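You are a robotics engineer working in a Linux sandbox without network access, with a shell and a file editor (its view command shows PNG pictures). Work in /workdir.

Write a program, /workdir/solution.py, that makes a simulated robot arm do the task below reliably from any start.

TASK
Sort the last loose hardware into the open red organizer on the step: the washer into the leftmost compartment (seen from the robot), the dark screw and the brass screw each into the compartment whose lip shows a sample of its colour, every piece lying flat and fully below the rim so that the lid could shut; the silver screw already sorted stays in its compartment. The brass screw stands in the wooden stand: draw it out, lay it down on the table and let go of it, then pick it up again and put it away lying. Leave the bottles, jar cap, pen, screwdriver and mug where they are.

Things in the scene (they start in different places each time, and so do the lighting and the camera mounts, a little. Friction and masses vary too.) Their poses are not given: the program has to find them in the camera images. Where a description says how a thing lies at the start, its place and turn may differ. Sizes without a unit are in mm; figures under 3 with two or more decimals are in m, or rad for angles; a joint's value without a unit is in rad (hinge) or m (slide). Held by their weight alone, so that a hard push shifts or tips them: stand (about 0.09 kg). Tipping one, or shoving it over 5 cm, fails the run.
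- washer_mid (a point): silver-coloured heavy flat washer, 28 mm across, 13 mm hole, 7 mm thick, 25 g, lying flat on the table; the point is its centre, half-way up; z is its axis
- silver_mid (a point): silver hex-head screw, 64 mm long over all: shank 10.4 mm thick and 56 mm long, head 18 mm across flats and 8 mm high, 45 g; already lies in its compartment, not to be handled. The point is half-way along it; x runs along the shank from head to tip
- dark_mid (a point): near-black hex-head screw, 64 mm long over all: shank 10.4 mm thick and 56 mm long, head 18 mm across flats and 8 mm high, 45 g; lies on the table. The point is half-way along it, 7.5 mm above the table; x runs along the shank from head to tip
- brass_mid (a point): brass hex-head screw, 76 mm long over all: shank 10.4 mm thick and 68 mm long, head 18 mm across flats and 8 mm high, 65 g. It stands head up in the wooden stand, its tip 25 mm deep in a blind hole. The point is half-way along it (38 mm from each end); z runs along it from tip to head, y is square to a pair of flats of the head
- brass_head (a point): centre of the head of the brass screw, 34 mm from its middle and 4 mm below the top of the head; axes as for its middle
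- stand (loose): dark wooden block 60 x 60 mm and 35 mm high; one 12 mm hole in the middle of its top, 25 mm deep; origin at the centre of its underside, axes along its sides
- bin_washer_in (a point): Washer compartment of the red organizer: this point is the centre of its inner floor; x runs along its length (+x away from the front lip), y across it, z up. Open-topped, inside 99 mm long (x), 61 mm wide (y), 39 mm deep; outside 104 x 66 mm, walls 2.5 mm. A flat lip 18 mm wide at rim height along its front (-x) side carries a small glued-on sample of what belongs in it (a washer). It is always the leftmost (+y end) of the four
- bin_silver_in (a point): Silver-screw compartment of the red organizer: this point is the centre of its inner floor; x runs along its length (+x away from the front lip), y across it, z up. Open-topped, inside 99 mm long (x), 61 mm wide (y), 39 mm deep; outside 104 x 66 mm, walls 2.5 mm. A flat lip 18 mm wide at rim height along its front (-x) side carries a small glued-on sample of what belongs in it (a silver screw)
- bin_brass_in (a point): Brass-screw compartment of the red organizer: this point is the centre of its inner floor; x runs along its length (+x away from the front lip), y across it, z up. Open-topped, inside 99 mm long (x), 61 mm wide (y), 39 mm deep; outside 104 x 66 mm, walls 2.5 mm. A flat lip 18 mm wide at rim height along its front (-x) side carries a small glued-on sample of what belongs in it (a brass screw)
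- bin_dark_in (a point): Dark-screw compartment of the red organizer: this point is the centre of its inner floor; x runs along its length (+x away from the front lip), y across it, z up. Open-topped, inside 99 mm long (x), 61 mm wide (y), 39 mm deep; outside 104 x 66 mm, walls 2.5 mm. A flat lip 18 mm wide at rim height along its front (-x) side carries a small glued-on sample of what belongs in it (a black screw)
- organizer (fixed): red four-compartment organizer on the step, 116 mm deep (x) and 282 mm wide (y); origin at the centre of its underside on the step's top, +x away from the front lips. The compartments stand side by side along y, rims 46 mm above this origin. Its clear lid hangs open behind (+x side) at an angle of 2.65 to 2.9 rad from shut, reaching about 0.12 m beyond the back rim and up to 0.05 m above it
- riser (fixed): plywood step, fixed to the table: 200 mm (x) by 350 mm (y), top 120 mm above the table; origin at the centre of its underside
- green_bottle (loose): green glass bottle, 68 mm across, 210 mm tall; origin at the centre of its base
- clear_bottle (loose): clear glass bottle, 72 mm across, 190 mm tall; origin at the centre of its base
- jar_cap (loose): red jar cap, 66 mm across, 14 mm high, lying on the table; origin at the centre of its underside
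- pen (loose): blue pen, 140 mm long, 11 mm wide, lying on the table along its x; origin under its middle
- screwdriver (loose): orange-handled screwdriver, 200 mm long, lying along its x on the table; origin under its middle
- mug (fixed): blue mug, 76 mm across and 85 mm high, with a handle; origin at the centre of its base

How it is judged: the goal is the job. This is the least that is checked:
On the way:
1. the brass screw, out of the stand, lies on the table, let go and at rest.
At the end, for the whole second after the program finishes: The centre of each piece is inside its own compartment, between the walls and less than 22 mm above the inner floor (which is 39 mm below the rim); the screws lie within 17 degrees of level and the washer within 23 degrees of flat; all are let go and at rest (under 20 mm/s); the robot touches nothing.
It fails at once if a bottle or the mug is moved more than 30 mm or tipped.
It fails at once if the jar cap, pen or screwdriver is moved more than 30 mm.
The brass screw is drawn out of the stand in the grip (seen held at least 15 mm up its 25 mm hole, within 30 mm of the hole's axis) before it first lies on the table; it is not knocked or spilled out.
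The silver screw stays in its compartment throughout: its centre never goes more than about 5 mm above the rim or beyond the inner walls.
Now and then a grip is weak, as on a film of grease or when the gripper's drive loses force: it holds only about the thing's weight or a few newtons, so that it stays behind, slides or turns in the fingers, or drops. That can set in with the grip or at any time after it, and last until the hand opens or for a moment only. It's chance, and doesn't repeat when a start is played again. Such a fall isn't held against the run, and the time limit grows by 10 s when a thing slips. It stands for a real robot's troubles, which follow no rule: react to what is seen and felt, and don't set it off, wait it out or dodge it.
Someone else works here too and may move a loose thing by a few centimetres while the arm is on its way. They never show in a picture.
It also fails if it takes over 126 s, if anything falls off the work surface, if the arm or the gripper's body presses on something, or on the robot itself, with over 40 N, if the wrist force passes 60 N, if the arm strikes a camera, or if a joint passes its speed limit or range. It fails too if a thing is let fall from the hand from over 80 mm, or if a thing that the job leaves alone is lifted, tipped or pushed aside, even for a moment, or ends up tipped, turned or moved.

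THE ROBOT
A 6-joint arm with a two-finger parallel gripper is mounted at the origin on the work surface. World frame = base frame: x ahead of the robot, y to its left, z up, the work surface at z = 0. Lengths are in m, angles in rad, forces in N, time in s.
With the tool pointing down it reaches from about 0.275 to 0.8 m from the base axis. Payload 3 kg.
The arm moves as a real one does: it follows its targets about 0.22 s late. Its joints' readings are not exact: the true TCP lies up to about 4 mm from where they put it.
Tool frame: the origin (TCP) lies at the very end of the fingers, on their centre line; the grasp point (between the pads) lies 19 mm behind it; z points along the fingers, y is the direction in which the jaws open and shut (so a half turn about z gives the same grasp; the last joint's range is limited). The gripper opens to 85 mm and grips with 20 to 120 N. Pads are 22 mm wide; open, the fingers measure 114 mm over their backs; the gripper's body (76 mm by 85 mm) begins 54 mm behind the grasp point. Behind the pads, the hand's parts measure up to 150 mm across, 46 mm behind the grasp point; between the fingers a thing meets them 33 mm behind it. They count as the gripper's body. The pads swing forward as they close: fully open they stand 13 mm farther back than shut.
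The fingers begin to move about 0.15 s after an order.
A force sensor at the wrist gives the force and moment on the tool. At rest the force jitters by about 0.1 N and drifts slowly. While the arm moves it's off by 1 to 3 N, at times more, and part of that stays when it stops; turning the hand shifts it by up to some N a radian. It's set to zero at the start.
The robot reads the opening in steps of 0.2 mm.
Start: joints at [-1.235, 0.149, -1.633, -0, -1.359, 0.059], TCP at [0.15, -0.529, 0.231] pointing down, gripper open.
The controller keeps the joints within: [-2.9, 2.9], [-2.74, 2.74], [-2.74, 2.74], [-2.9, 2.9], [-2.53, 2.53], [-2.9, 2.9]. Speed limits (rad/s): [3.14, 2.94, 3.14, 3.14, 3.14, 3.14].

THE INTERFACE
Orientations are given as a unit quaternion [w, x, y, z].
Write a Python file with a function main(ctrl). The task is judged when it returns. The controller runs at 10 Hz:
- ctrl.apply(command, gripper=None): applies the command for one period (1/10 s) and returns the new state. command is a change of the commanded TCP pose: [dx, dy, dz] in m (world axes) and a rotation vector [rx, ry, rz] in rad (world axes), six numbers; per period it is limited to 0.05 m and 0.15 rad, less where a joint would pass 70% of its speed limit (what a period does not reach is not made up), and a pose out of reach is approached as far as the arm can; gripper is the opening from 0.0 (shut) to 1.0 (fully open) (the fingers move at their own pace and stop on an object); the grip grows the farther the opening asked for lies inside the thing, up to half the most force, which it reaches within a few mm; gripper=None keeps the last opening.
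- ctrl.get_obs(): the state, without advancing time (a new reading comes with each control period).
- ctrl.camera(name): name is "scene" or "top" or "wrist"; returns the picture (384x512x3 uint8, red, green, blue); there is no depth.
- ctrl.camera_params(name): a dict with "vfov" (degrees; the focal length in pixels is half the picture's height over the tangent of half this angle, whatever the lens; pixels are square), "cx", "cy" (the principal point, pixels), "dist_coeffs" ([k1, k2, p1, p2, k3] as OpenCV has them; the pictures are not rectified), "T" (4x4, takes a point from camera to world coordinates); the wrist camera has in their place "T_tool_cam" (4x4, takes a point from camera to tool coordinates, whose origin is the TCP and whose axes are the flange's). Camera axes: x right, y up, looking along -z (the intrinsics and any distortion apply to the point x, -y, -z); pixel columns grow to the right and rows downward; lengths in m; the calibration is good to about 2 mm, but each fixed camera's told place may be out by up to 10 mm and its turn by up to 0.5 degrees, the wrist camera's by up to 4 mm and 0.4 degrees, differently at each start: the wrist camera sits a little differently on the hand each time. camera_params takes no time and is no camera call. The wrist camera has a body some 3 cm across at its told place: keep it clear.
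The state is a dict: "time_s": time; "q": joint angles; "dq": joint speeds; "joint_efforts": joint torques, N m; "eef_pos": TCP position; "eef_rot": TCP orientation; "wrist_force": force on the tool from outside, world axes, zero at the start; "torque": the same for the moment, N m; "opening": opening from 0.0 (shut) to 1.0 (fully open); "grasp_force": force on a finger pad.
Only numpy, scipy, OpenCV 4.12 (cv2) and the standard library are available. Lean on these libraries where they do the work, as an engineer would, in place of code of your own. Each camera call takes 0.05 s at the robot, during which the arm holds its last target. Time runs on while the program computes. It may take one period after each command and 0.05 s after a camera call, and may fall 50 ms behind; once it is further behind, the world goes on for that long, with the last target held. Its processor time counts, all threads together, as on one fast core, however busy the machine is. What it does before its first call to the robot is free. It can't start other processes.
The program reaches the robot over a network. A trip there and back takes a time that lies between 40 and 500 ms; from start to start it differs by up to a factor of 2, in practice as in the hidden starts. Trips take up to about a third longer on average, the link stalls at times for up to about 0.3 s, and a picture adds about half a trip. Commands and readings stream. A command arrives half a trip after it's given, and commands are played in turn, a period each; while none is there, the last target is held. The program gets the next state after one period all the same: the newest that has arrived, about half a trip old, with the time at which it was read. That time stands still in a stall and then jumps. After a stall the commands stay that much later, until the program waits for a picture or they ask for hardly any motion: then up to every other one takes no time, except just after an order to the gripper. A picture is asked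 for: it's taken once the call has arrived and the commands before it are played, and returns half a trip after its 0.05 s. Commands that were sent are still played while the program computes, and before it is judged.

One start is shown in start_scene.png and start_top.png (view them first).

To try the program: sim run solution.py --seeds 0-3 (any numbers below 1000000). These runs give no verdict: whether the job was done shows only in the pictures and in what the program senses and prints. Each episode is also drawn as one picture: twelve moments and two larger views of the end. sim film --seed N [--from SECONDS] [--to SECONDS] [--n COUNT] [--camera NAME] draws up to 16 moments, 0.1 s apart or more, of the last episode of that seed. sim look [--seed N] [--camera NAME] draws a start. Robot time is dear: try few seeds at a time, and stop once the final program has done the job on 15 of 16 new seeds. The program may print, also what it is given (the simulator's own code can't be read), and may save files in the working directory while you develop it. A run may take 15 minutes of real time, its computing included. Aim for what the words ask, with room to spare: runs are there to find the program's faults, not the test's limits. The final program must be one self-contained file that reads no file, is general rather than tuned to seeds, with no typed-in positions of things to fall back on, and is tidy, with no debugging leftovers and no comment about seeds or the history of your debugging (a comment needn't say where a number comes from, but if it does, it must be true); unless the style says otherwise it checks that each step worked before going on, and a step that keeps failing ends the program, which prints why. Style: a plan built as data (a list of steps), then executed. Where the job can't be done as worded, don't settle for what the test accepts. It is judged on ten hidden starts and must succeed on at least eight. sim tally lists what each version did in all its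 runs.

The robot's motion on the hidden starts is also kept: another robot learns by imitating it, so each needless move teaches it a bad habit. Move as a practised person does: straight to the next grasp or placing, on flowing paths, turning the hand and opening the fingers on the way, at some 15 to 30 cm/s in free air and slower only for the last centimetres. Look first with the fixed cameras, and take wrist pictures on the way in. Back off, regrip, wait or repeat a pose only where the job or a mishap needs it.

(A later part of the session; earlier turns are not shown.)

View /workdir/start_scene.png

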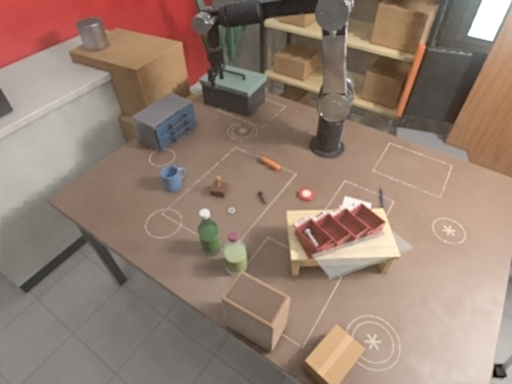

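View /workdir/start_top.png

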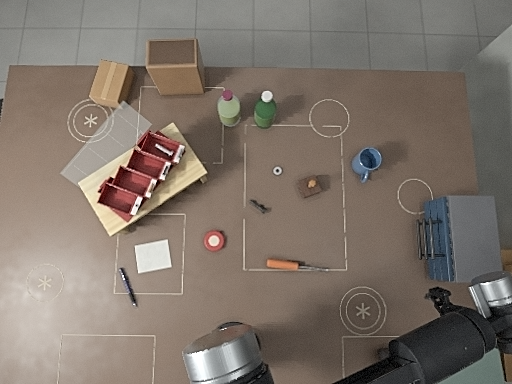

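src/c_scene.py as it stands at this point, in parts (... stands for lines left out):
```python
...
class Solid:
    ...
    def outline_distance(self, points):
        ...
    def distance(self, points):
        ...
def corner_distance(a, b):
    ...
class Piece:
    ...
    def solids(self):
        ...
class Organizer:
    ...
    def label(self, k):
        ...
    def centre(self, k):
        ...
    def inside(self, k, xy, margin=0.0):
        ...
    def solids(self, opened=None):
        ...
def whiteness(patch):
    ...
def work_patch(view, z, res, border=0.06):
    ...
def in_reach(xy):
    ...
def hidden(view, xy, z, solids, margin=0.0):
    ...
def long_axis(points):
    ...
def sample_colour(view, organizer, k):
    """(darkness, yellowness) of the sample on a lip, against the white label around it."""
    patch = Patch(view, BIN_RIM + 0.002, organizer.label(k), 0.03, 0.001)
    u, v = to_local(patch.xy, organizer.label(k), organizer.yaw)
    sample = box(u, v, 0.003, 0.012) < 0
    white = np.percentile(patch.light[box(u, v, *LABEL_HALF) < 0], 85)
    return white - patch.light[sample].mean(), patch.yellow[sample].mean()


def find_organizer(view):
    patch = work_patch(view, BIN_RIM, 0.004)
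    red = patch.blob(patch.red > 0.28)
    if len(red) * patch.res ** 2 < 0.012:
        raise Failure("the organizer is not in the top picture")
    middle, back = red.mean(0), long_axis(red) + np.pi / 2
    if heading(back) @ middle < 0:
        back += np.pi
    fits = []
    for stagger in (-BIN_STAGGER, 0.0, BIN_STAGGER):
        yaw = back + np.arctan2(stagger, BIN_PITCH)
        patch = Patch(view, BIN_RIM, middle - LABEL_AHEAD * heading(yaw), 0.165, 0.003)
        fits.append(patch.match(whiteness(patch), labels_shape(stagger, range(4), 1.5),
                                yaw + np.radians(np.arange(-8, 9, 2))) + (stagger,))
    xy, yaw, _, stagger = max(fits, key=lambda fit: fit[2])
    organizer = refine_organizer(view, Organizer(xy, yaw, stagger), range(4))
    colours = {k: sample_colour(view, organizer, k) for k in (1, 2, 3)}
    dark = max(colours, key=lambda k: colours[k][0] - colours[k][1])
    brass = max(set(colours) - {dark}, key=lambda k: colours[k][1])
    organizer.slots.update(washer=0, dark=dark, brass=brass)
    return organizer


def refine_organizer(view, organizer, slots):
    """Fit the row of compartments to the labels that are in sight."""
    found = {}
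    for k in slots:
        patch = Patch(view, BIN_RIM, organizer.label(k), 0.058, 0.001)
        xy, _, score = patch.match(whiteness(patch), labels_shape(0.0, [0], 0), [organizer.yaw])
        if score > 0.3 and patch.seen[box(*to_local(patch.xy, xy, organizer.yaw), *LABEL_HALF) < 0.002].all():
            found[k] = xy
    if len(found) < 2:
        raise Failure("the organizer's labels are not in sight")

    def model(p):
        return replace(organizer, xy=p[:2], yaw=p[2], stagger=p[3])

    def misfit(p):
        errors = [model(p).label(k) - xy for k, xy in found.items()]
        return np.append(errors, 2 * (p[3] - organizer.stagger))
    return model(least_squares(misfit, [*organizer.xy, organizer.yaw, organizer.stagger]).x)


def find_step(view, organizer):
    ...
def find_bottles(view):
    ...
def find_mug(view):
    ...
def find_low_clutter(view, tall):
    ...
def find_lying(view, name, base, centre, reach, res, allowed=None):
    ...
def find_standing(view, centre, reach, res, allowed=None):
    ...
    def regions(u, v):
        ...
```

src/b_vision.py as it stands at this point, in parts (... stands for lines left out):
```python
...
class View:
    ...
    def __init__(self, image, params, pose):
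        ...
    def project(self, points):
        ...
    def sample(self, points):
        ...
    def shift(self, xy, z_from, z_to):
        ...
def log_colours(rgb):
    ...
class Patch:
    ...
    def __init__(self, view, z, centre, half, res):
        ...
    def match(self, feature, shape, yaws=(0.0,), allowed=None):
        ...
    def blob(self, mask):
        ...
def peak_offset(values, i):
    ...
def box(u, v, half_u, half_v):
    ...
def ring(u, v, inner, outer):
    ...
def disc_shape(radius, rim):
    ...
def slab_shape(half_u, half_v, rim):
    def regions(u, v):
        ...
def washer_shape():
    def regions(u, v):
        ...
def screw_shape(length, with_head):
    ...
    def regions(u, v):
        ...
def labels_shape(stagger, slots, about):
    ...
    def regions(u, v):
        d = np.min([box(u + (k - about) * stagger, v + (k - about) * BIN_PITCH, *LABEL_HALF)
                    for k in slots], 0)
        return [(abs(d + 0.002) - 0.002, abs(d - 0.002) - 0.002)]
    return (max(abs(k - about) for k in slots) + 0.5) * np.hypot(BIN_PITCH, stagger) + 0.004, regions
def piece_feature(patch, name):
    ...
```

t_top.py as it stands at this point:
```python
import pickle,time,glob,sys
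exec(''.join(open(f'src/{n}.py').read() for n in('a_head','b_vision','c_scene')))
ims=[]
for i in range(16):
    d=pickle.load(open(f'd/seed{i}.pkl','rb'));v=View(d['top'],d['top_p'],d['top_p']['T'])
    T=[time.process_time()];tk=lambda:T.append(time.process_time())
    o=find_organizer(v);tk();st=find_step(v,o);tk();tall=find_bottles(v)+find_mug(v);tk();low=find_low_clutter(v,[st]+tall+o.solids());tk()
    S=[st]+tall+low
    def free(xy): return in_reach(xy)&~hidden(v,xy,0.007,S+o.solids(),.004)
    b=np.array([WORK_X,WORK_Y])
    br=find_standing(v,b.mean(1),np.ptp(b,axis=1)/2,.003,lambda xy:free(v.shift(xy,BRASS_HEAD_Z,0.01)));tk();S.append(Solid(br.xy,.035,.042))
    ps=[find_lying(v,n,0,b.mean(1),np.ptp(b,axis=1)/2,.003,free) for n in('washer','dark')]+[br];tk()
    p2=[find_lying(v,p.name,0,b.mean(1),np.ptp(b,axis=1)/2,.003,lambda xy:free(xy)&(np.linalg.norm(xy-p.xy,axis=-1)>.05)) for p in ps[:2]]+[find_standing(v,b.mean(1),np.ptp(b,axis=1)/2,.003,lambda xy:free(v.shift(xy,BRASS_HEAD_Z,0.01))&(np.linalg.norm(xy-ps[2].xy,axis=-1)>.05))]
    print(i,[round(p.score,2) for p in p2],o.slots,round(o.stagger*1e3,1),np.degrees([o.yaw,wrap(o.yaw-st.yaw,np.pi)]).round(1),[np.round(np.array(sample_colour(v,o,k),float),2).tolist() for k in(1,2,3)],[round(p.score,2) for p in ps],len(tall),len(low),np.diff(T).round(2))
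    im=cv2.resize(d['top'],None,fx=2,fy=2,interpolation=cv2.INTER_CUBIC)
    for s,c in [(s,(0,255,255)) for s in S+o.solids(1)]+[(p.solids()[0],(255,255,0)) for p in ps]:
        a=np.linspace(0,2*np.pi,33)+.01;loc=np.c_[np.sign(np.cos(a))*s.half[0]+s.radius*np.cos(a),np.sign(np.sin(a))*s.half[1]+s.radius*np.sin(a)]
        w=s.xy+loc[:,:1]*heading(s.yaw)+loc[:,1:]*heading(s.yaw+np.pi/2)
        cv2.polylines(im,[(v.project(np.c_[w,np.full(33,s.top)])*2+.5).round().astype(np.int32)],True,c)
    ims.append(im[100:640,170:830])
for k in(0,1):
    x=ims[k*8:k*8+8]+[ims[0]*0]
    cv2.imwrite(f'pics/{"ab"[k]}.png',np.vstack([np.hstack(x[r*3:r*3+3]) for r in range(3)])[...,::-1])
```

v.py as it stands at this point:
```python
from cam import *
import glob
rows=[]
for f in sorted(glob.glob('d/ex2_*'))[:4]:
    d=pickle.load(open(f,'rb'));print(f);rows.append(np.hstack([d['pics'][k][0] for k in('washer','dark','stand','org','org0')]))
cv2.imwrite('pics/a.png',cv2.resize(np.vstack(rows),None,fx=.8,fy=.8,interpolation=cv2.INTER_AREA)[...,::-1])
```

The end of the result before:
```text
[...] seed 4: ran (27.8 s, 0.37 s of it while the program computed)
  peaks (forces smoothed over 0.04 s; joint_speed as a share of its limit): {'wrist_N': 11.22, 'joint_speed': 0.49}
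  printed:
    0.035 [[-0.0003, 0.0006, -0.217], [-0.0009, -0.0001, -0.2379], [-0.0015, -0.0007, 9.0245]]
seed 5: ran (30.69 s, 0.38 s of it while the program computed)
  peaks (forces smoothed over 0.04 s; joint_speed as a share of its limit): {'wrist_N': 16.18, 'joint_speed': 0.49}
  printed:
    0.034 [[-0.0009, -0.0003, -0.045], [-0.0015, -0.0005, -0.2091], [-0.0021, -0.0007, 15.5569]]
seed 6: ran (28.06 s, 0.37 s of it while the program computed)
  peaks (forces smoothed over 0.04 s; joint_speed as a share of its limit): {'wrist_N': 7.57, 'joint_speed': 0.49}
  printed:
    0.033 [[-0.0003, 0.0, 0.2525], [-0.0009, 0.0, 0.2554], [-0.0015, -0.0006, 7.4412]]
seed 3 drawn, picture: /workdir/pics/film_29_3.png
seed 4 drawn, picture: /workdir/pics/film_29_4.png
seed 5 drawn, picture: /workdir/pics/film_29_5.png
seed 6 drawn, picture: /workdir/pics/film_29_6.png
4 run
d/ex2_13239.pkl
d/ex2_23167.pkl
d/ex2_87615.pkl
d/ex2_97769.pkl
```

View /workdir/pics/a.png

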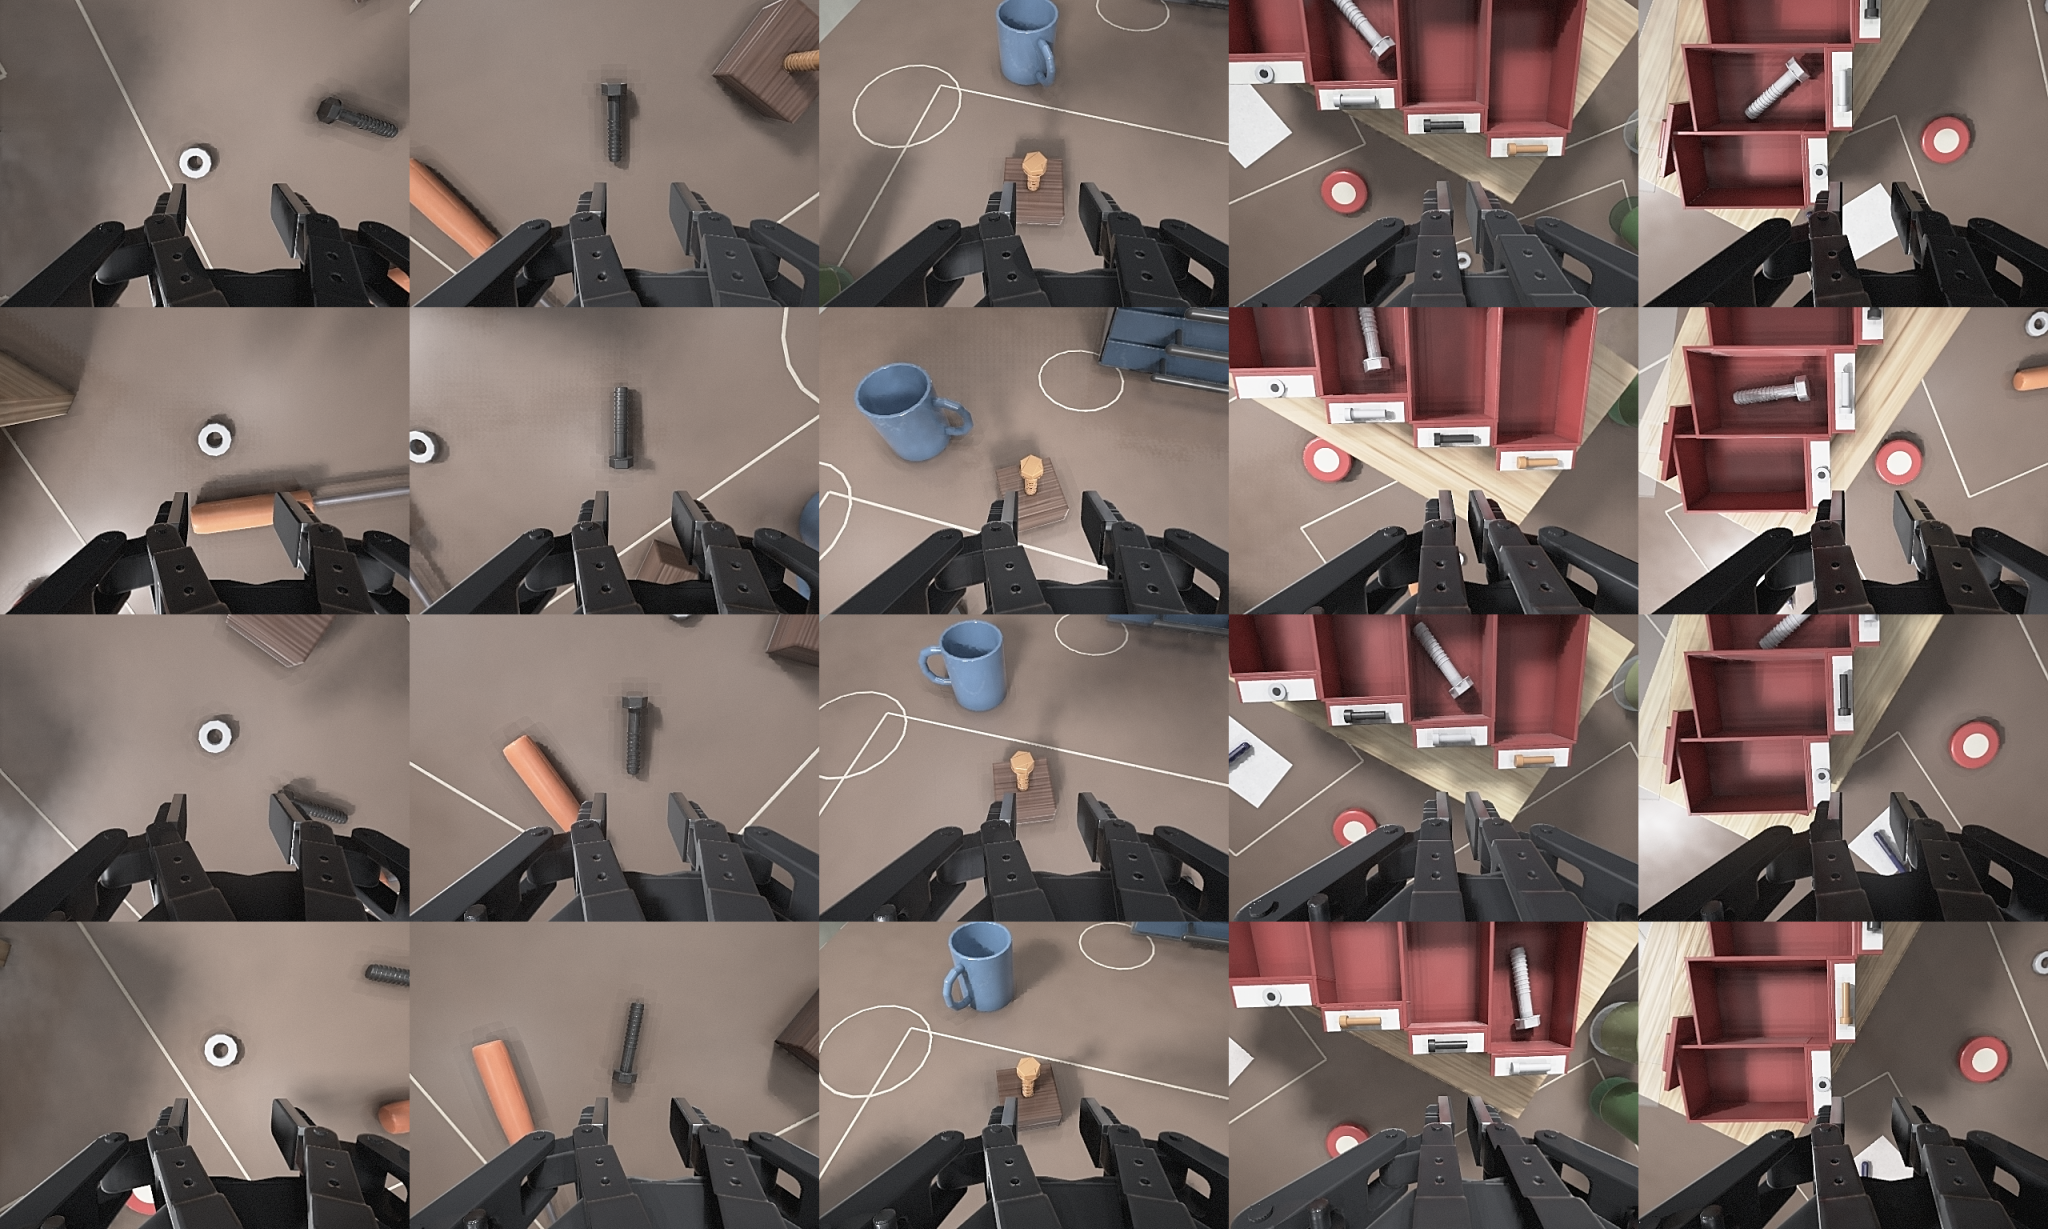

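```bash
cd /workdir; cat > src/e_cal.py <<'E'
# ------------------------------------------------------------------------------- calibration

def mount_error(image, lens, gap):
    """How far the wrist camera sits from its told place, going by the open fingertips (or None)."""
    view = View(image, lens, lens["T_tool_cam"])
    res, depth = 0.00025, -pad_setback(gap)
    corners = []
    for side in (1, -1):
        patch = Patch(view, depth, np.array([PAD_HALF, side * gap / 2]), 0.024, res)
        light, n = cv2.GaussianBlur(patch.light, (0, 0), 1.2), len(patch.light) // 2
        search = slice(n - 24, n + 25)
        inner = (-side * np.gradient(light, axis=0))[:, n - 64:n - 20].mean(1)[search]
        row = search.start + inner.argmax()
        front = np.gradient(light, axis=1)[row + side * np.arange(3, 20)].mean(0)[search]
        if inner.max() < 0.06 or front.max() < 0.03:
            return None
        corners.append([patch.xy[0, search.start + front.argmax(), 0] + res * peak_offset(front, front.argmax()),
                        patch.xy[row, 0, 1] + res * peak_offset(inner, inner.argmax())])
    corners = np.array(corners)
    eye, scale = view.pose[:3, 3], gap / (corners[0, 1] - corners[1, 1])
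    true_eye = np.r_[[PAD_HALF, 0] + scale * (eye[:2] - corners.mean(0)), depth + scale * (eye[2] - depth)]
    return true_eye - eye if np.linalg.norm(true_eye - eye) < 0.008 else None


def top_error(top, wrist):
    """How far the top camera misplaces the table, going by the markings that both cameras see."""
    eye, sight = wrist.pose[:3, 3], -wrist.pose[:3, 2]
    centre = eye[:2] - sight[:2] * eye[2] / sight[2]
    marks = []
    for view, half in ((top, 0.15), (wrist, 0.12)):
        patch = Patch(view, 0.0, centre, half, 0.002)
        light = cv2.GaussianBlur(patch.light, (0, 0), 0.8)
        ground = cv2.morphologyEx(light, cv2.MORPH_OPEN, np.ones((7, 7), np.uint8))
        marks.append((light - ground) * (patch.seen & (ground > np.median(light) - 0.3)))
    score = cv2.matchTemplate(*marks, cv2.TM_CCOEFF_NORMED)
    row, col = np.unravel_index(score.argmax(), score.shape)
    peak = np.array([col + peak_offset(score[row], col), row + peak_offset(score[:, col], row)])
    print(score.max())
    return (peak - (len(score) - 1) / 2) * 0.002 if score.max() > 0.4 else np.zeros(2)


def hide_hand(view, frame, spheres):
    """Mark the parts of a wrist picture that the hand covers."""
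    points = frame[:3, 3] + spheres[:, :3] @ frame[:3, :3].T
    depths = (view.pose[:3, 3] - points) @ view.pose[:3, 2]
    pixels = view.project(points)
    for pixel, depth, radius in zip(pixels, depths, spheres[:, 3]):
        if depth > 0.065:
            cv2.circle(view.clear, pixel.astype(int), int(1.15 * view.focal * radius / depth), 0, -1)
    view.clear[-55:] = 0


E
python3 - <<'E'
s=open('src/c_scene.py').read()
s=s.replace('''    sample = box(u, v, 0.003, 0.012) < 0
''','''    sample = box(u, v, 0.004, 0.012) < 0
''')
s=s.replace('''    dark = max(colours, key=lambda k: colours[k][0] - colours[k][1])
    brass = max(set(colours) - {dark}, key=lambda k: colours[k][1])
''','''    floor = Patch(view, BIN_FLOOR + 0.010, organizer.centre(2), 0.15, 0.003)
    del colours[max(colours, key=lambda k: np.sum(floor.red[organizer.inside(k, floor.xy, -0.006)] < 0.18))]
    dark, brass = sorted(colours, key=lambda k: colours[k][1] - 0.15 * colours[k][0])
''')
s=s.replace('''    if len(found) < 2:''','''    if not found:''')
s=s.replace("return np.append(errors, 2 * (p[3] - organizer.stagger))","return np.append(errors, [2 * (p[3] - organizer.stagger), 0.01 * (p[2] - organizer.yaw)])")
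open('src/c_scene.py','w').write(s)
s=open('src/b_vision.py').read()
s=s.replace('''        d = np.min([box(u + (k - about) * stagger, v + (k - about) * BIN_PITCH, *LABEL_HALF)
                    for k in slots], 0)
        return [(abs(d + 0.002) - 0.002, abs(d - 0.002) - 0.002)]
''','''        places = [(u + (k - about) * stagger, v + (k - about) * BIN_PITCH) for k in slots]
        d = np.min([box(a, b, *LABEL_HALF) for a, b in places], 0)
        sample = np.min([box(a + 0.006, b, 0.011, 0.017) for a, b in places], 0)
        return [(np.maximum(abs(d + 0.002) - 0.002, -sample), np.maximum(abs(d - 0.002) - 0.002, -sample))]
''')
open('src/b_vision.py','w').write(s)
E
cat > t_w.py <<'E'
import pickle,time,glob,sys
exec(''.join(open(f'src/{n}.py').read() for n in('a_head','b_vision','c_scene','d_arm','e_cal')))
np.set_printoptions(precision=1,suppress=True,linewidth=200)
rows=[]
for f in sorted(glob.glob('d/ex2_*')):
    d=pickle.load(open(f,'rb'));P=d['P'];print(f);E=[]
    for k in('start','washer','washer2','dark','stand'):
        im,s,_=d['pics'][k];e=mount_error(im,P['wrist'],s['opening']*STROKE);print('  ',k,None if e is None else e*1e3)
        if e is not None:E.append(e)
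    M=P['wrist']['T_tool_cam'].copy();M[:3,3]+=np.median(E,0)
    def V(k):
        im,s,_=d['pics'][k];F=np.eye(4);F[:3,:3]=Rotation.from_quat(s['eef_rot'],scalar_first=True).as_matrix();F[:3,3]=s['eef_pos']
        w=View(im,P['wrist'],F@M);hide_hand(w,F,hand_spheres(s['opening']*STROKE));return w
    v=View(d['top'],P['top'],P['top']['T']);print('  top err',-top_error(v,V('start'))*1e3)
    o=find_organizer(v);st=find_step(v,o);tall=[st]+find_bottles(v)+find_mug(v)+o.solids();S=tall+find_low_clutter(v,tall)
    def free(xy): return in_reach(xy)&~hidden(v,xy,0.007,S,.004)
    b=np.array([WORK_X,WORK_Y]);A=(b.mean(1),np.ptp(b,axis=1)/2,.003)
    br=find_standing(v,*A,lambda xy:free(v.shift(xy,BRASS_HEAD_Z,0.01)));S.append(Solid(br.xy,.035,.042))
    w,dk=[find_lying(v,n,0,*A,free) for n in('washer','dark')];row=[]
    def show(W,pts):
        im=W.image.copy();im[W.clear==0,2]=160
        for p in pts: cv2.drawMarker(im,W.project(np.array(p)).round().astype(int),(0,255,0),0,9)
        row.append(im)
    for k,p in(('washer',w),('washer2',w),('dark',dk),('stand',br)):
        t=time.process_time();W=V(k)
        q=find_standing(W,p.xy,.06,.001) if p.standing else find_lying(W,p.name,0,p.xy,.06,.002)
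        print('  ',k,(q.xy-p.xy)*1e3,round(q.score,2),round(np.degrees(wrap(q.yaw-p.yaw)),1),round(time.process_time()-t,3))
        if k!='washer2':show(W,[[*(q.xy+s*.032*heading(q.yaw)),.007] for s in(-1,0,1)] if k=='dark' else [[*q.xy,z] for z in(.086,.035)] if q.standing else [[*q.xy,.007]])
    for k in('org','org0'):
        t=time.process_time();W=V(k);q=refine_organizer(W,o,range(4))
        print('  ',k,(q.centre(0)-o.centre(0))*1e3,(q.centre(2)-o.centre(2))*1e3,round(np.degrees(q.yaw-o.yaw),1),round(q.stagger*1e3,1),round(time.process_time()-t,3),o.slots,[np.round(np.array(sample_colour(W,q,j),float),2).tolist() for j in(1,2,3)])
        show(W,[[*(q.centre(j)+a*.0495*heading(q.yaw)+c*.0305*heading(q.yaw+np.pi/2)),.166] for j in range(4) for a in(1,-1) for c in(1,-1)])
    rows.append(np.hstack(row))
cv2.imwrite('pics/a.png',cv2.resize(np.vstack(rows[:4]),None,fx=.8,fy=.8,interpolation=cv2.INTER_AREA)[...,::-1])
E
python3 t_w.py;python3 t_top.py | cut -c1-130
```

View /workdir/pics/b.png

```text
d/ex2_13239.pkl
   start None
   washer [1.4 0.1 2.5]
   washer2 [1.4 0.1 2.5]
   dark [1.3 0.1 2.7]
   stand [0.3 0.2 3. ]
0.8403777
  top err [2.2 9.6]
   washer [-14.1  29.1] 0.81 0.0 0.012
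   washer2 [-13.5  29.1] 0.83 0.0 0.011
   dark [-0.9  9.4] 0.47 176.0 0.189
   stand [-0.5 11.8] 0.38 0.0 0.019
   org [-2.5  8.8] [-2.2  9.3] 0.2 18.5 0.04 {'washer': 0, 'dark': 2, 'brass': 3} [[0.28, -0.01], [0.93, 0.0], [0.41, 0.18]]
   org0 [-2.2  4.3] [-2.2  4.3] 0.0 18.6 0.038 {'washer': 0, 'dark': 2, 'brass': 3} [[0.24, -0.01], [0.94, 0.0], [0.04, 0.13]]
d/ex2_23167.pkl
   start [ 2.  -1.   3.4]
   washer None
   washer2 None
   dark [ 1.5 -0.9  4. ]
   stand [ 1.7 -1.   4. ]
0.8336804
  top err [3.4 6.6]
   washer [3.9 5.1] 0.81 0.0 0.013
   washer2 [3.3 5. ] 0.85 0.0 0.013
   dark [3.6 7.6] 0.5 -2.0 0.192
   stand [3.9 8.3] 0.35 0.0 0.017
   org [7.9 5.4] [5.4 3.1] -1.9 18.1 0.045 {'washer': 0, 'dark': 2, 'brass': 3} [[0.06, -0.01], [0.87, -0.01], [0.38, 0.18]]
   org0 [1.7 1.2] [1.7 1.2] 0.0 18.5 0.029 {'washer': 0, 'dark': 2, 'brass': 3} [[0.19, -0.01], [1.04, -0.0], [0.05, 0.14]]
d/ex2_87615.pkl
   start None
   washer [ 0.5  0.3 -1.9]
   washer2 [ 0.6  0.3 -1.9]
   dark [ 0.5  0.3 -1.7]
   stand [-1.2  0.3 -1.9]
0.77229196
  top err [ 9.  -5.3]
   washer [ 9.3 -0.6] 0.77 0.0 0.013
   washer2 [ 9.4 -0.8] 0.77 0.0 0.013
   dark [ 9.7 -3.2] 0.39 176.0 0.197
   stand [12.3  0.9] 0.33 0.0 0.016
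   org [3.5 3.9] [5.  5.2] 0.7 18.2 0.041 {'washer': 0, 'dark': 1, 'brass': 3} [[0.88, -0.01], [0.22, -0.02], [0.41, 0.17]]
   org0 [4.2 0.4] [4.2 0.4] 0.0 18.4 0.033 {'washer': 0, 'dark': 1, 'brass': 3} [[0.89, -0.01], [0.15, -0.02], [0.11, 0.14]]
d/ex2_97769.pkl
   start None
   washer [-1.6 -0.7 -0.1]
   washer2 [-1.6 -0.7 -0.2]
   dark [-1.4 -0.7 -0.2]
   stand None
0.8660367
  top err [ 4. -4.]
   washer [1.5 1. ] 0.82 0.0 0.011
   washer2 [1.6 0.8] 0.84 0.0 0.011
   dark [1.9 3.8] 0.34 170.0 0.15
   stand [9.1 1.9] 0.36 0.0 0.012
   org [0.1 4.9] [0.8 5.7] 0.3 18.3 0.032 {'washer': 0, 'dark': 2, 'brass': 1} [[0.42, 0.17], [0.85, 0.0], [0.16, -0.01]]
   org0 [-0.6  1.1] [-0.6  1.1] 0.0 18.5 0.028 {'washer': 0, 'dark': 2, 'brass': 1} [[0.45, 0.15], [0.92, 0.0], [0.05, 0.14]]
0 [0.12, 0.16, 0.08] {'washer': 0, 'dark': 2, 'brass': 3} 18.6 [429.5  36.5] [[0.2, 0.01], [0.79, 0.03], [0.34, 0.1]] [0.7, 0.41, 
1 [0.16, 0.14, 0.03] {'washer': 0, 'dark': 1, 'brass': 3} 18.5 [438.  33.] [[0.81, 0.07], [0.13, 0.02], [0.24, 0.11]] [0.6, 0.47, 
2 [0.11, 0.16, 0.06] {'washer': 0, 'dark': 1, 'brass': 3} 18.5 [414.3  29.3] [[0.76, 0.01], [0.17, -0.0], [0.35, 0.09]] [0.62, 0.3
3 [0.12, 0.14, 0.09] {'washer': 0, 'dark': 2, 'brass': 3} 18.6 [427.1  30.1] [[0.27, 0.02], [0.8, 0.05], [0.33, 0.11]] [0.68, 0.4,
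4 [0.12, 0.16, 0.07] {'washer': 0, 'dark': 1, 'brass': 3} 18.4 [415.  31.] [[0.96, 0.03], [0.2, 0.01], [0.39, 0.1]] [0.67, 0.38, 0
5 [0.19, 0.14, 0.09] {'washer': 0, 'dark': 2, 'brass': 1} 18.5 [419.  30.] [[0.43, 0.09], [0.63, 0.01], [0.12, 0.0]] [0.71, 0.34, 
6 [0.12, 0.14, 0.08] {'washer': 0, 'dark': 2, 'brass': 3} 18.6 [423.9  31.9] [[0.16, 0.01], [0.67, 0.03], [0.33, 0.1]] [0.63, 0.21
7 [0.24, 0.19, 0.09] {'washer': 0, 'dark': 3, 'brass': 2} 18.5 [425.2  36.2] [[0.25, -0.01], [0.39, 0.08], [0.8, 0.01]] [0.71, 0.4
8 [0.16, 0.18, 0.08] {'washer': 0, 'dark': 3, 'brass': 2} 18.6 [433.4  32.4] [[0.24, 0.02], [0.46, 0.14], [0.82, 0.07]] [0.73, 0.3
9 [0.14, 0.14, 0.07] {'washer': 0, 'dark': 3, 'brass': 2} 18.5 [428.3  33.3] [[0.25, 0.01], [0.37, 0.1], [0.66, 0.03]] [0.71, 0.33
10 [0.09, 0.13, 0.06] {'washer': 0, 'dark': 2, 'brass': 1} 18.5 [422.9  36.9] [[0.47, 0.1], [0.77, 0.02], [0.17, 0.0]] [0.75, 0.28
11 [0.28, 0.15, 0.06] {'washer': 0, 'dark': 1, 'brass': 3} 18.5 [414.1  30.1] [[0.86, 0.07], [0.19, 0.03], [0.35, 0.12]] [0.48, 0.
12 [0.15, 0.15, 0.08] {'washer': 0, 'dark': 3, 'brass': 2} 18.4 [423.7  36.7] [[0.15, 0.01], [0.17, 0.06], [0.17, 0.01]] [0.66, 0.
13 [0.11, 0.12, 0.05] {'washer': 0, 'dark': 3, 'brass': 1} 18.6 [417.8  28.8] [[0.43, 0.07], [0.23, -0.0], [0.61, 0.01]] [0.67, 0.
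14 [0.23, 0.14, 0.11] {'washer': 0, 'dark': 3, 'brass': 2} 18.5 [438.8  35.8] [[0.21, -0.0], [0.3, 0.06], [0.55, 0.01]] [0.7, 0.45
15 [0.12, 0.1, 0.06] {'washer': 0, 'dark': 2, 'brass': 1} 18.6 [416.2  32.2] [[0.37, 0.08], [0.54, 0.02], [0.14, 0.01]] [0.59, 0.3
```

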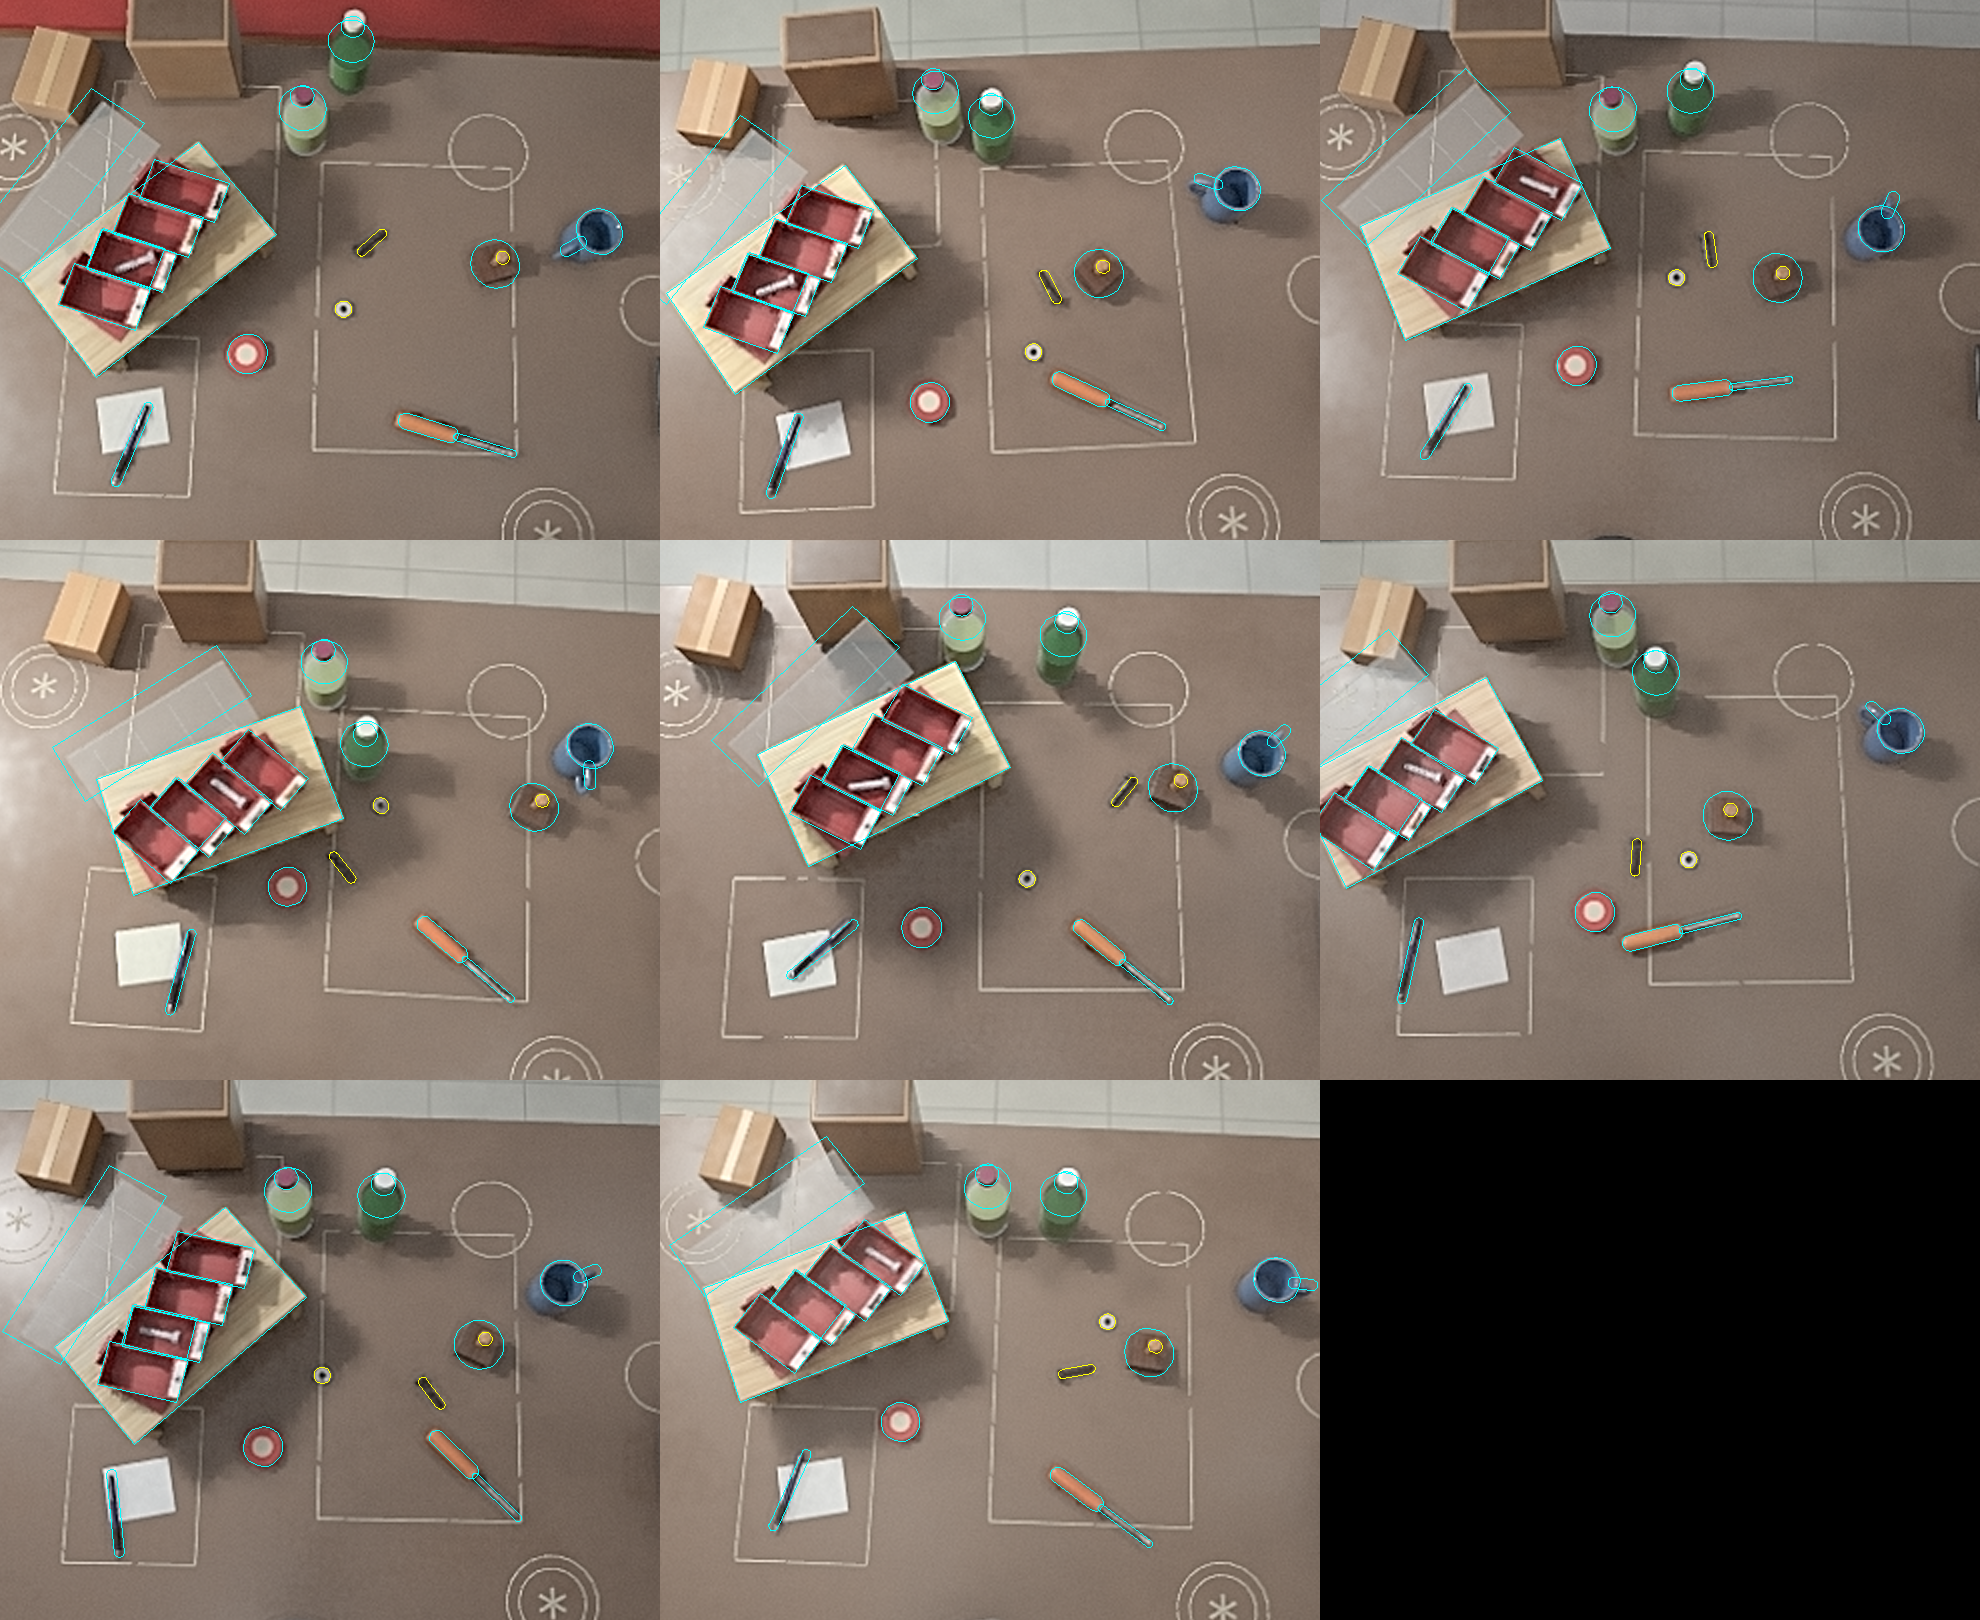

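```bash
cd /workdir; cat >> t_w.py <<'E'
cv2.imwrite('pics/c.png',np.vstack([r[:300,512:] for r in rows[:4]])[...,::-1])
for f in sorted(glob.glob('d/ex2_*')):
    d=pickle.load(open(f,'rb'))
    print([((d['pics'][k][1]['eef_pos']-d['pics'][k][2][:3])*1e3).round(1).tolist() for k in('washer','washer2','dark','stand','org','org0')])
E
python3 t_w.py | tail -4
```

View /workdir/pics/c.png

```text
[[0.7, -0.3, 1.4], [0.1, -0.1, 0.6], [0.9, -0.9, 2.3], [-0.7, -1.6, 1.6], [-0.3, -1.3, 0.8], [1.1, 0.8, 0.6]]
[[0.1, -0.5, 1.4], [0.1, -0.2, 0.6], [0.8, -0.7, 3.1], [-1.1, -1.9, 2.0], [-0.5, -0.4, 0.7], [1.3, 0.1, 0.7]]
[[0.3, -0.3, 0.9], [0.1, -0.1, 0.6], [0.4, -0.6, 1.6], [-1.3, -2.4, 2.2], [-0.3, -1.3, 0.9], [1.4, 0.9, 0.5]]
[[0.5, -0.2, 1.2], [0.1, -0.1, 0.5], [0.5, -0.5, 1.8], [-0.5, -1.0, 1.2], [-0.0, -1.6, 1.0], [-0.0, 0.1, 0.5]]
```

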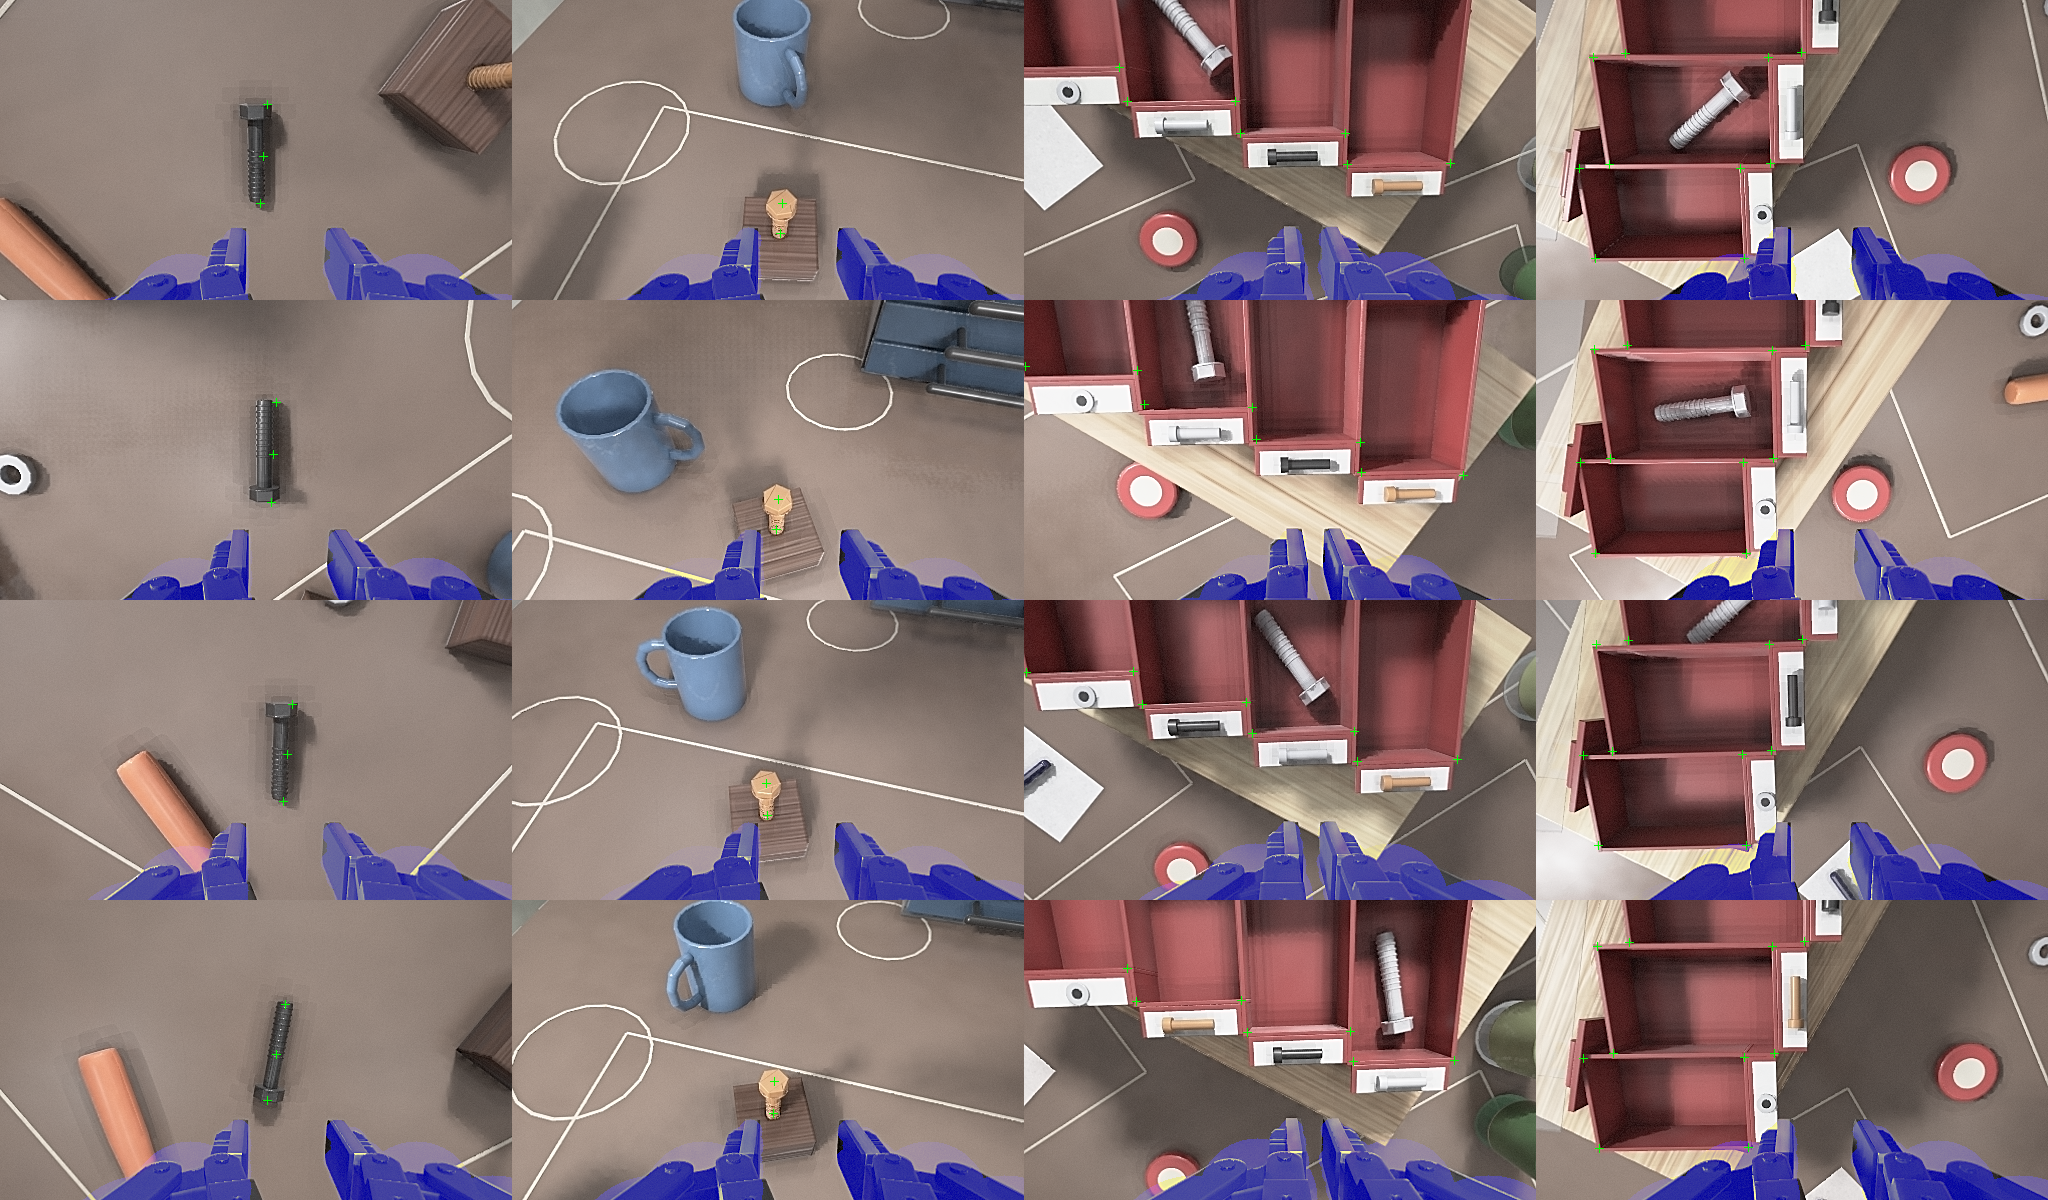

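```bash
cd /workdir; cat > v.py <<'E'
import pickle,glob
exec(''.join(open(f'src/{n}.py').read() for n in('a_head','b_vision','c_scene','d_arm','e_cal')))
from scipy.signal import lfilter
log,pics,P=pickle.load(open('d/ex1.pkl','rb'))
def p5(l):
    R=Rotation.from_quat(l[1]).as_matrix();return np.r_[l[0],np.arctan2(R[0,1],-R[1,1]),np.arcsin(R[2,0])]
idx=sorted(set(p[5] for p in pics))
for a,b in zip(idx[1:],idx[2:]):
    L=log[a:b][:45];c=joints(np.array([p5(l) for l in [log[a-1]]+L]))[0];t=np.array([l[3]['time_s'] for l in L]);x=np.array([l[3]['q'] for l in L])
    tt=np.arange(-1,len(L)*.1+1,.005);out=[]
    for j in range(6):
      if np.ptp(c[:,j])<.08: out.append('-');continue
      u=np.interp(tt,np.arange(len(L)+1)*.1,c[:,j]-c[0,j])
      def f(p):
        k=np.exp(-.005/abs(p[1]));y=lfilter([1-k],[1,-k],u)
        return np.interp(t-t[0]-p[0],tt,y)+c[0,j]+p[2]-x[:,j]
      r=least_squares(f,[.4,.1,0]);out.append('%.2f %.2f (%.1f)'%(r.x[0],r.x[1],1e3*r.fun.std()))
    print(out)
for a in (idx[2],idx[4],idx[5]):
  print()
  for l in log[a-7:a]: print(l[3]['time_s'],((l[3]['q']-joints(p5(log[a-1])[None])[0][0])*1e3).round(1),(l[3]['dq']*1e3).round(0))
for f in sorted(glob.glob('d/ex2_*'))[:2]:
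    d=pickle.load(open(f,'rb'));im=d['pics']['dark'][0];l,r,y=log_colours(im.astype(np.float32))
    for a in(l,r,y):print(a[140:160,240:290:2].mean(0).round(2).tolist().__repr__().replace('000000','')[:0],' '.join('%.2f'%v for v in a[140:160,240:290:2].mean(0)))
E
python3 v.py
```

```text
['-', '0.37 0.15 (0.8)', '-', '-', '0.36 0.17 (0.6)', '-']
['0.50 0.16 (1.3)', '0.46 0.13 (1.2)', '0.44 0.13 (1.0)', '-', '-', '0.41 0.13 (0.8)']
['0.47 0.12 (1.1)', '-', '-', '-', '0.49 0.05 (0.2)', '0.43 0.12 (0.5)']
['-', '-', '-', '-', '-', '-']
['0.14 0.37 (2.0)', '0.20 0.53 (4.8)', '0.25 0.44 (2.8)', '0.17 0.37 (9.1)', '0.18 0.54 (6.8)', '0.24 0.33 (10.0)']
['0.43 0.16 (1.9)', '0.46 0.13 (2.8)', '0.43 0.14 (1.4)', '0.37 0.20 (7.5)', '0.45 0.13 (2.0)', '0.36 0.21 (6.9)']
['0.45 0.50 (10.1)', '0.11 0.55 (11.4)', '0.09 0.76 (12.2)', '0.37 0.90 (10.5)', '0.20 0.73 (10.1)', '-0.19 0.42 (12.4)']
['0.36 0.11 (0.2)', '-', '0.41 0.08 (1.3)', '-', '0.39 0.10 (1.1)', '0.34 0.13 (0.4)']

5.275 [ -6.3 -97.9 -18.    0.1 -77.6  -7.2] [ 10. 143.  19.   0. 120.   0.]
5.3417 [ -5.6 -87.1 -16.5   0.1 -68.4  -7.3] [ 10. 182.  26.  -2. 150.   0.]
5.4583 [ -4.1 -63.6 -12.9   0.1 -49.4  -6.1] [ 14. 211.  34.   1. 164.  22.]
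5.5667 [ -2.8 -41.9  -9.2   0.1 -32.5  -4.1] [ 10. 172.  32.   2. 129.  15.]
5.6833 [ -1.7 -24.8  -5.8   0.1 -19.3  -2.5] [  9. 134.  31.   1. 110.  11.]
5.7667 [ -1.1 -14.8  -3.5   0.1 -10.9  -1.6] [  5. 106.  26.  -0.  83.   9.]
5.85 [-0.6 -7.7 -1.9  0.1 -5.5 -1. ] [ 4. 64. 13. -1. 45.  6.]

13.0667 [-11.8 -12.8  -0.5  -1.6  -2.6  39.9] [  54.   36.   -0.   -1.   17. -236.]
13.175 [-6.6 -8.3 -0.5 -1.5 -1.2 19.1] [  41.   41.    1.    1.    8. -142.]
13.275 [-3.5 -4.9 -0.5 -1.6 -0.6  8.4] [ 23.  26.  -1.   1.   5. -72.]
13.375 [-1.8 -3.1 -0.5 -1.5 -0.2  3.3] [ 11.  13.  -1.   1.   3. -32.]
13.5 [-0.9 -2.2 -0.5 -1.5 -0.1  0.8] [  4.   4.   0.   1.   4. -10.]
13.6 [-0.6 -1.8 -0.5 -1.5 -0.1  0. ] [ 3.  2.  0.  1.  1. -4.]
13.7 [-0.5 -1.7 -0.5 -1.6 -0.  -0.3] [-1.  1.  1. -0.  2. -3.]

23.925 [ 1.718e+02 -2.510e+02 -2.911e+02  2.000e-01  4.890e+01 -2.635e+02] [-222.  268.  284.    1.  -39.  251.]
24.0083 [ 1.516e+02 -2.255e+02 -2.645e+02  2.000e-01  4.540e+01 -2.398e+02] [-258.  331.  349.    0.  -42.  310.]
24.0583 [ 1.383e+02 -2.085e+02 -2.461e+02  2.000e-01  4.310e+01 -2.230e+02] [-273.  350.  386.    0.  -49.  346.]
24.0583 [ 1.383e+02 -2.085e+02 -2.461e+02  2.000e-01  4.310e+01 -2.230e+02] [-273.  350.  386.    0.  -49.  346.]
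24.325 [  63.9 -107.1 -127.6    0.2   25.4 -115.7] [-259.  385.  462.    1.  -79.  403.]
24.4167 [ 41.8 -73.4 -86.8   0.2  18.2 -79.6] [-219.  346.  421.   -0.  -77.  364.]
24.4833 [ 28.3 -51.8 -60.5   0.2  13.3 -56.6] [-183.  296.  364.    1.  -71.  305.]
 4.81 4.71 4.71 4.72 4.66 4.32 4.28 4.50 4.65 4.25 4.25 3.87 4.18 4.07 4.07 4.18 4.25 4.28 4.57 4.59 4.60 4.72 4.75 4.80 4.87
 0.10 0.10 0.09 0.08 0.05 0.03 0.01 0.00 -0.00 -0.01 0.00 0.05 0.07 0.09 0.10 0.09 0.10 0.11 0.09 0.10 0.11 0.10 0.10 0.10 0.10
 0.06 0.06 0.06 0.04 0.02 0.00 -0.01 -0.01 -0.01 -0.01 -0.01 0.01 0.04 0.05 0.06 0.06 0.06 0.06 0.06 0.06 0.06 0.06 0.06 0.06 0.06
 4.97 4.97 4.96 4.96 4.91 4.83 4.82 4.80 4.98 4.50 4.97 4.68 4.51 4.43 4.08 3.92 4.30 4.10 4.11 4.08 4.22 4.31 4.33 4.38 4.39
 0.09 0.09 0.09 0.09 0.09 0.09 0.09 0.08 0.04 0.03 0.01 0.00 0.00 0.01 0.01 0.04 0.05 0.10 0.11 0.12 0.11 0.11 0.11 0.11 0.12
 0.05 0.05 0.05 0.05 0.05 0.05 0.04 0.04 0.02 0.00 -0.00 -0.00 -0.00 -0.00 0.00 0.01 0.03 0.05 0.06 0.07 0.07 0.07 0.07 0.07 0.07
```

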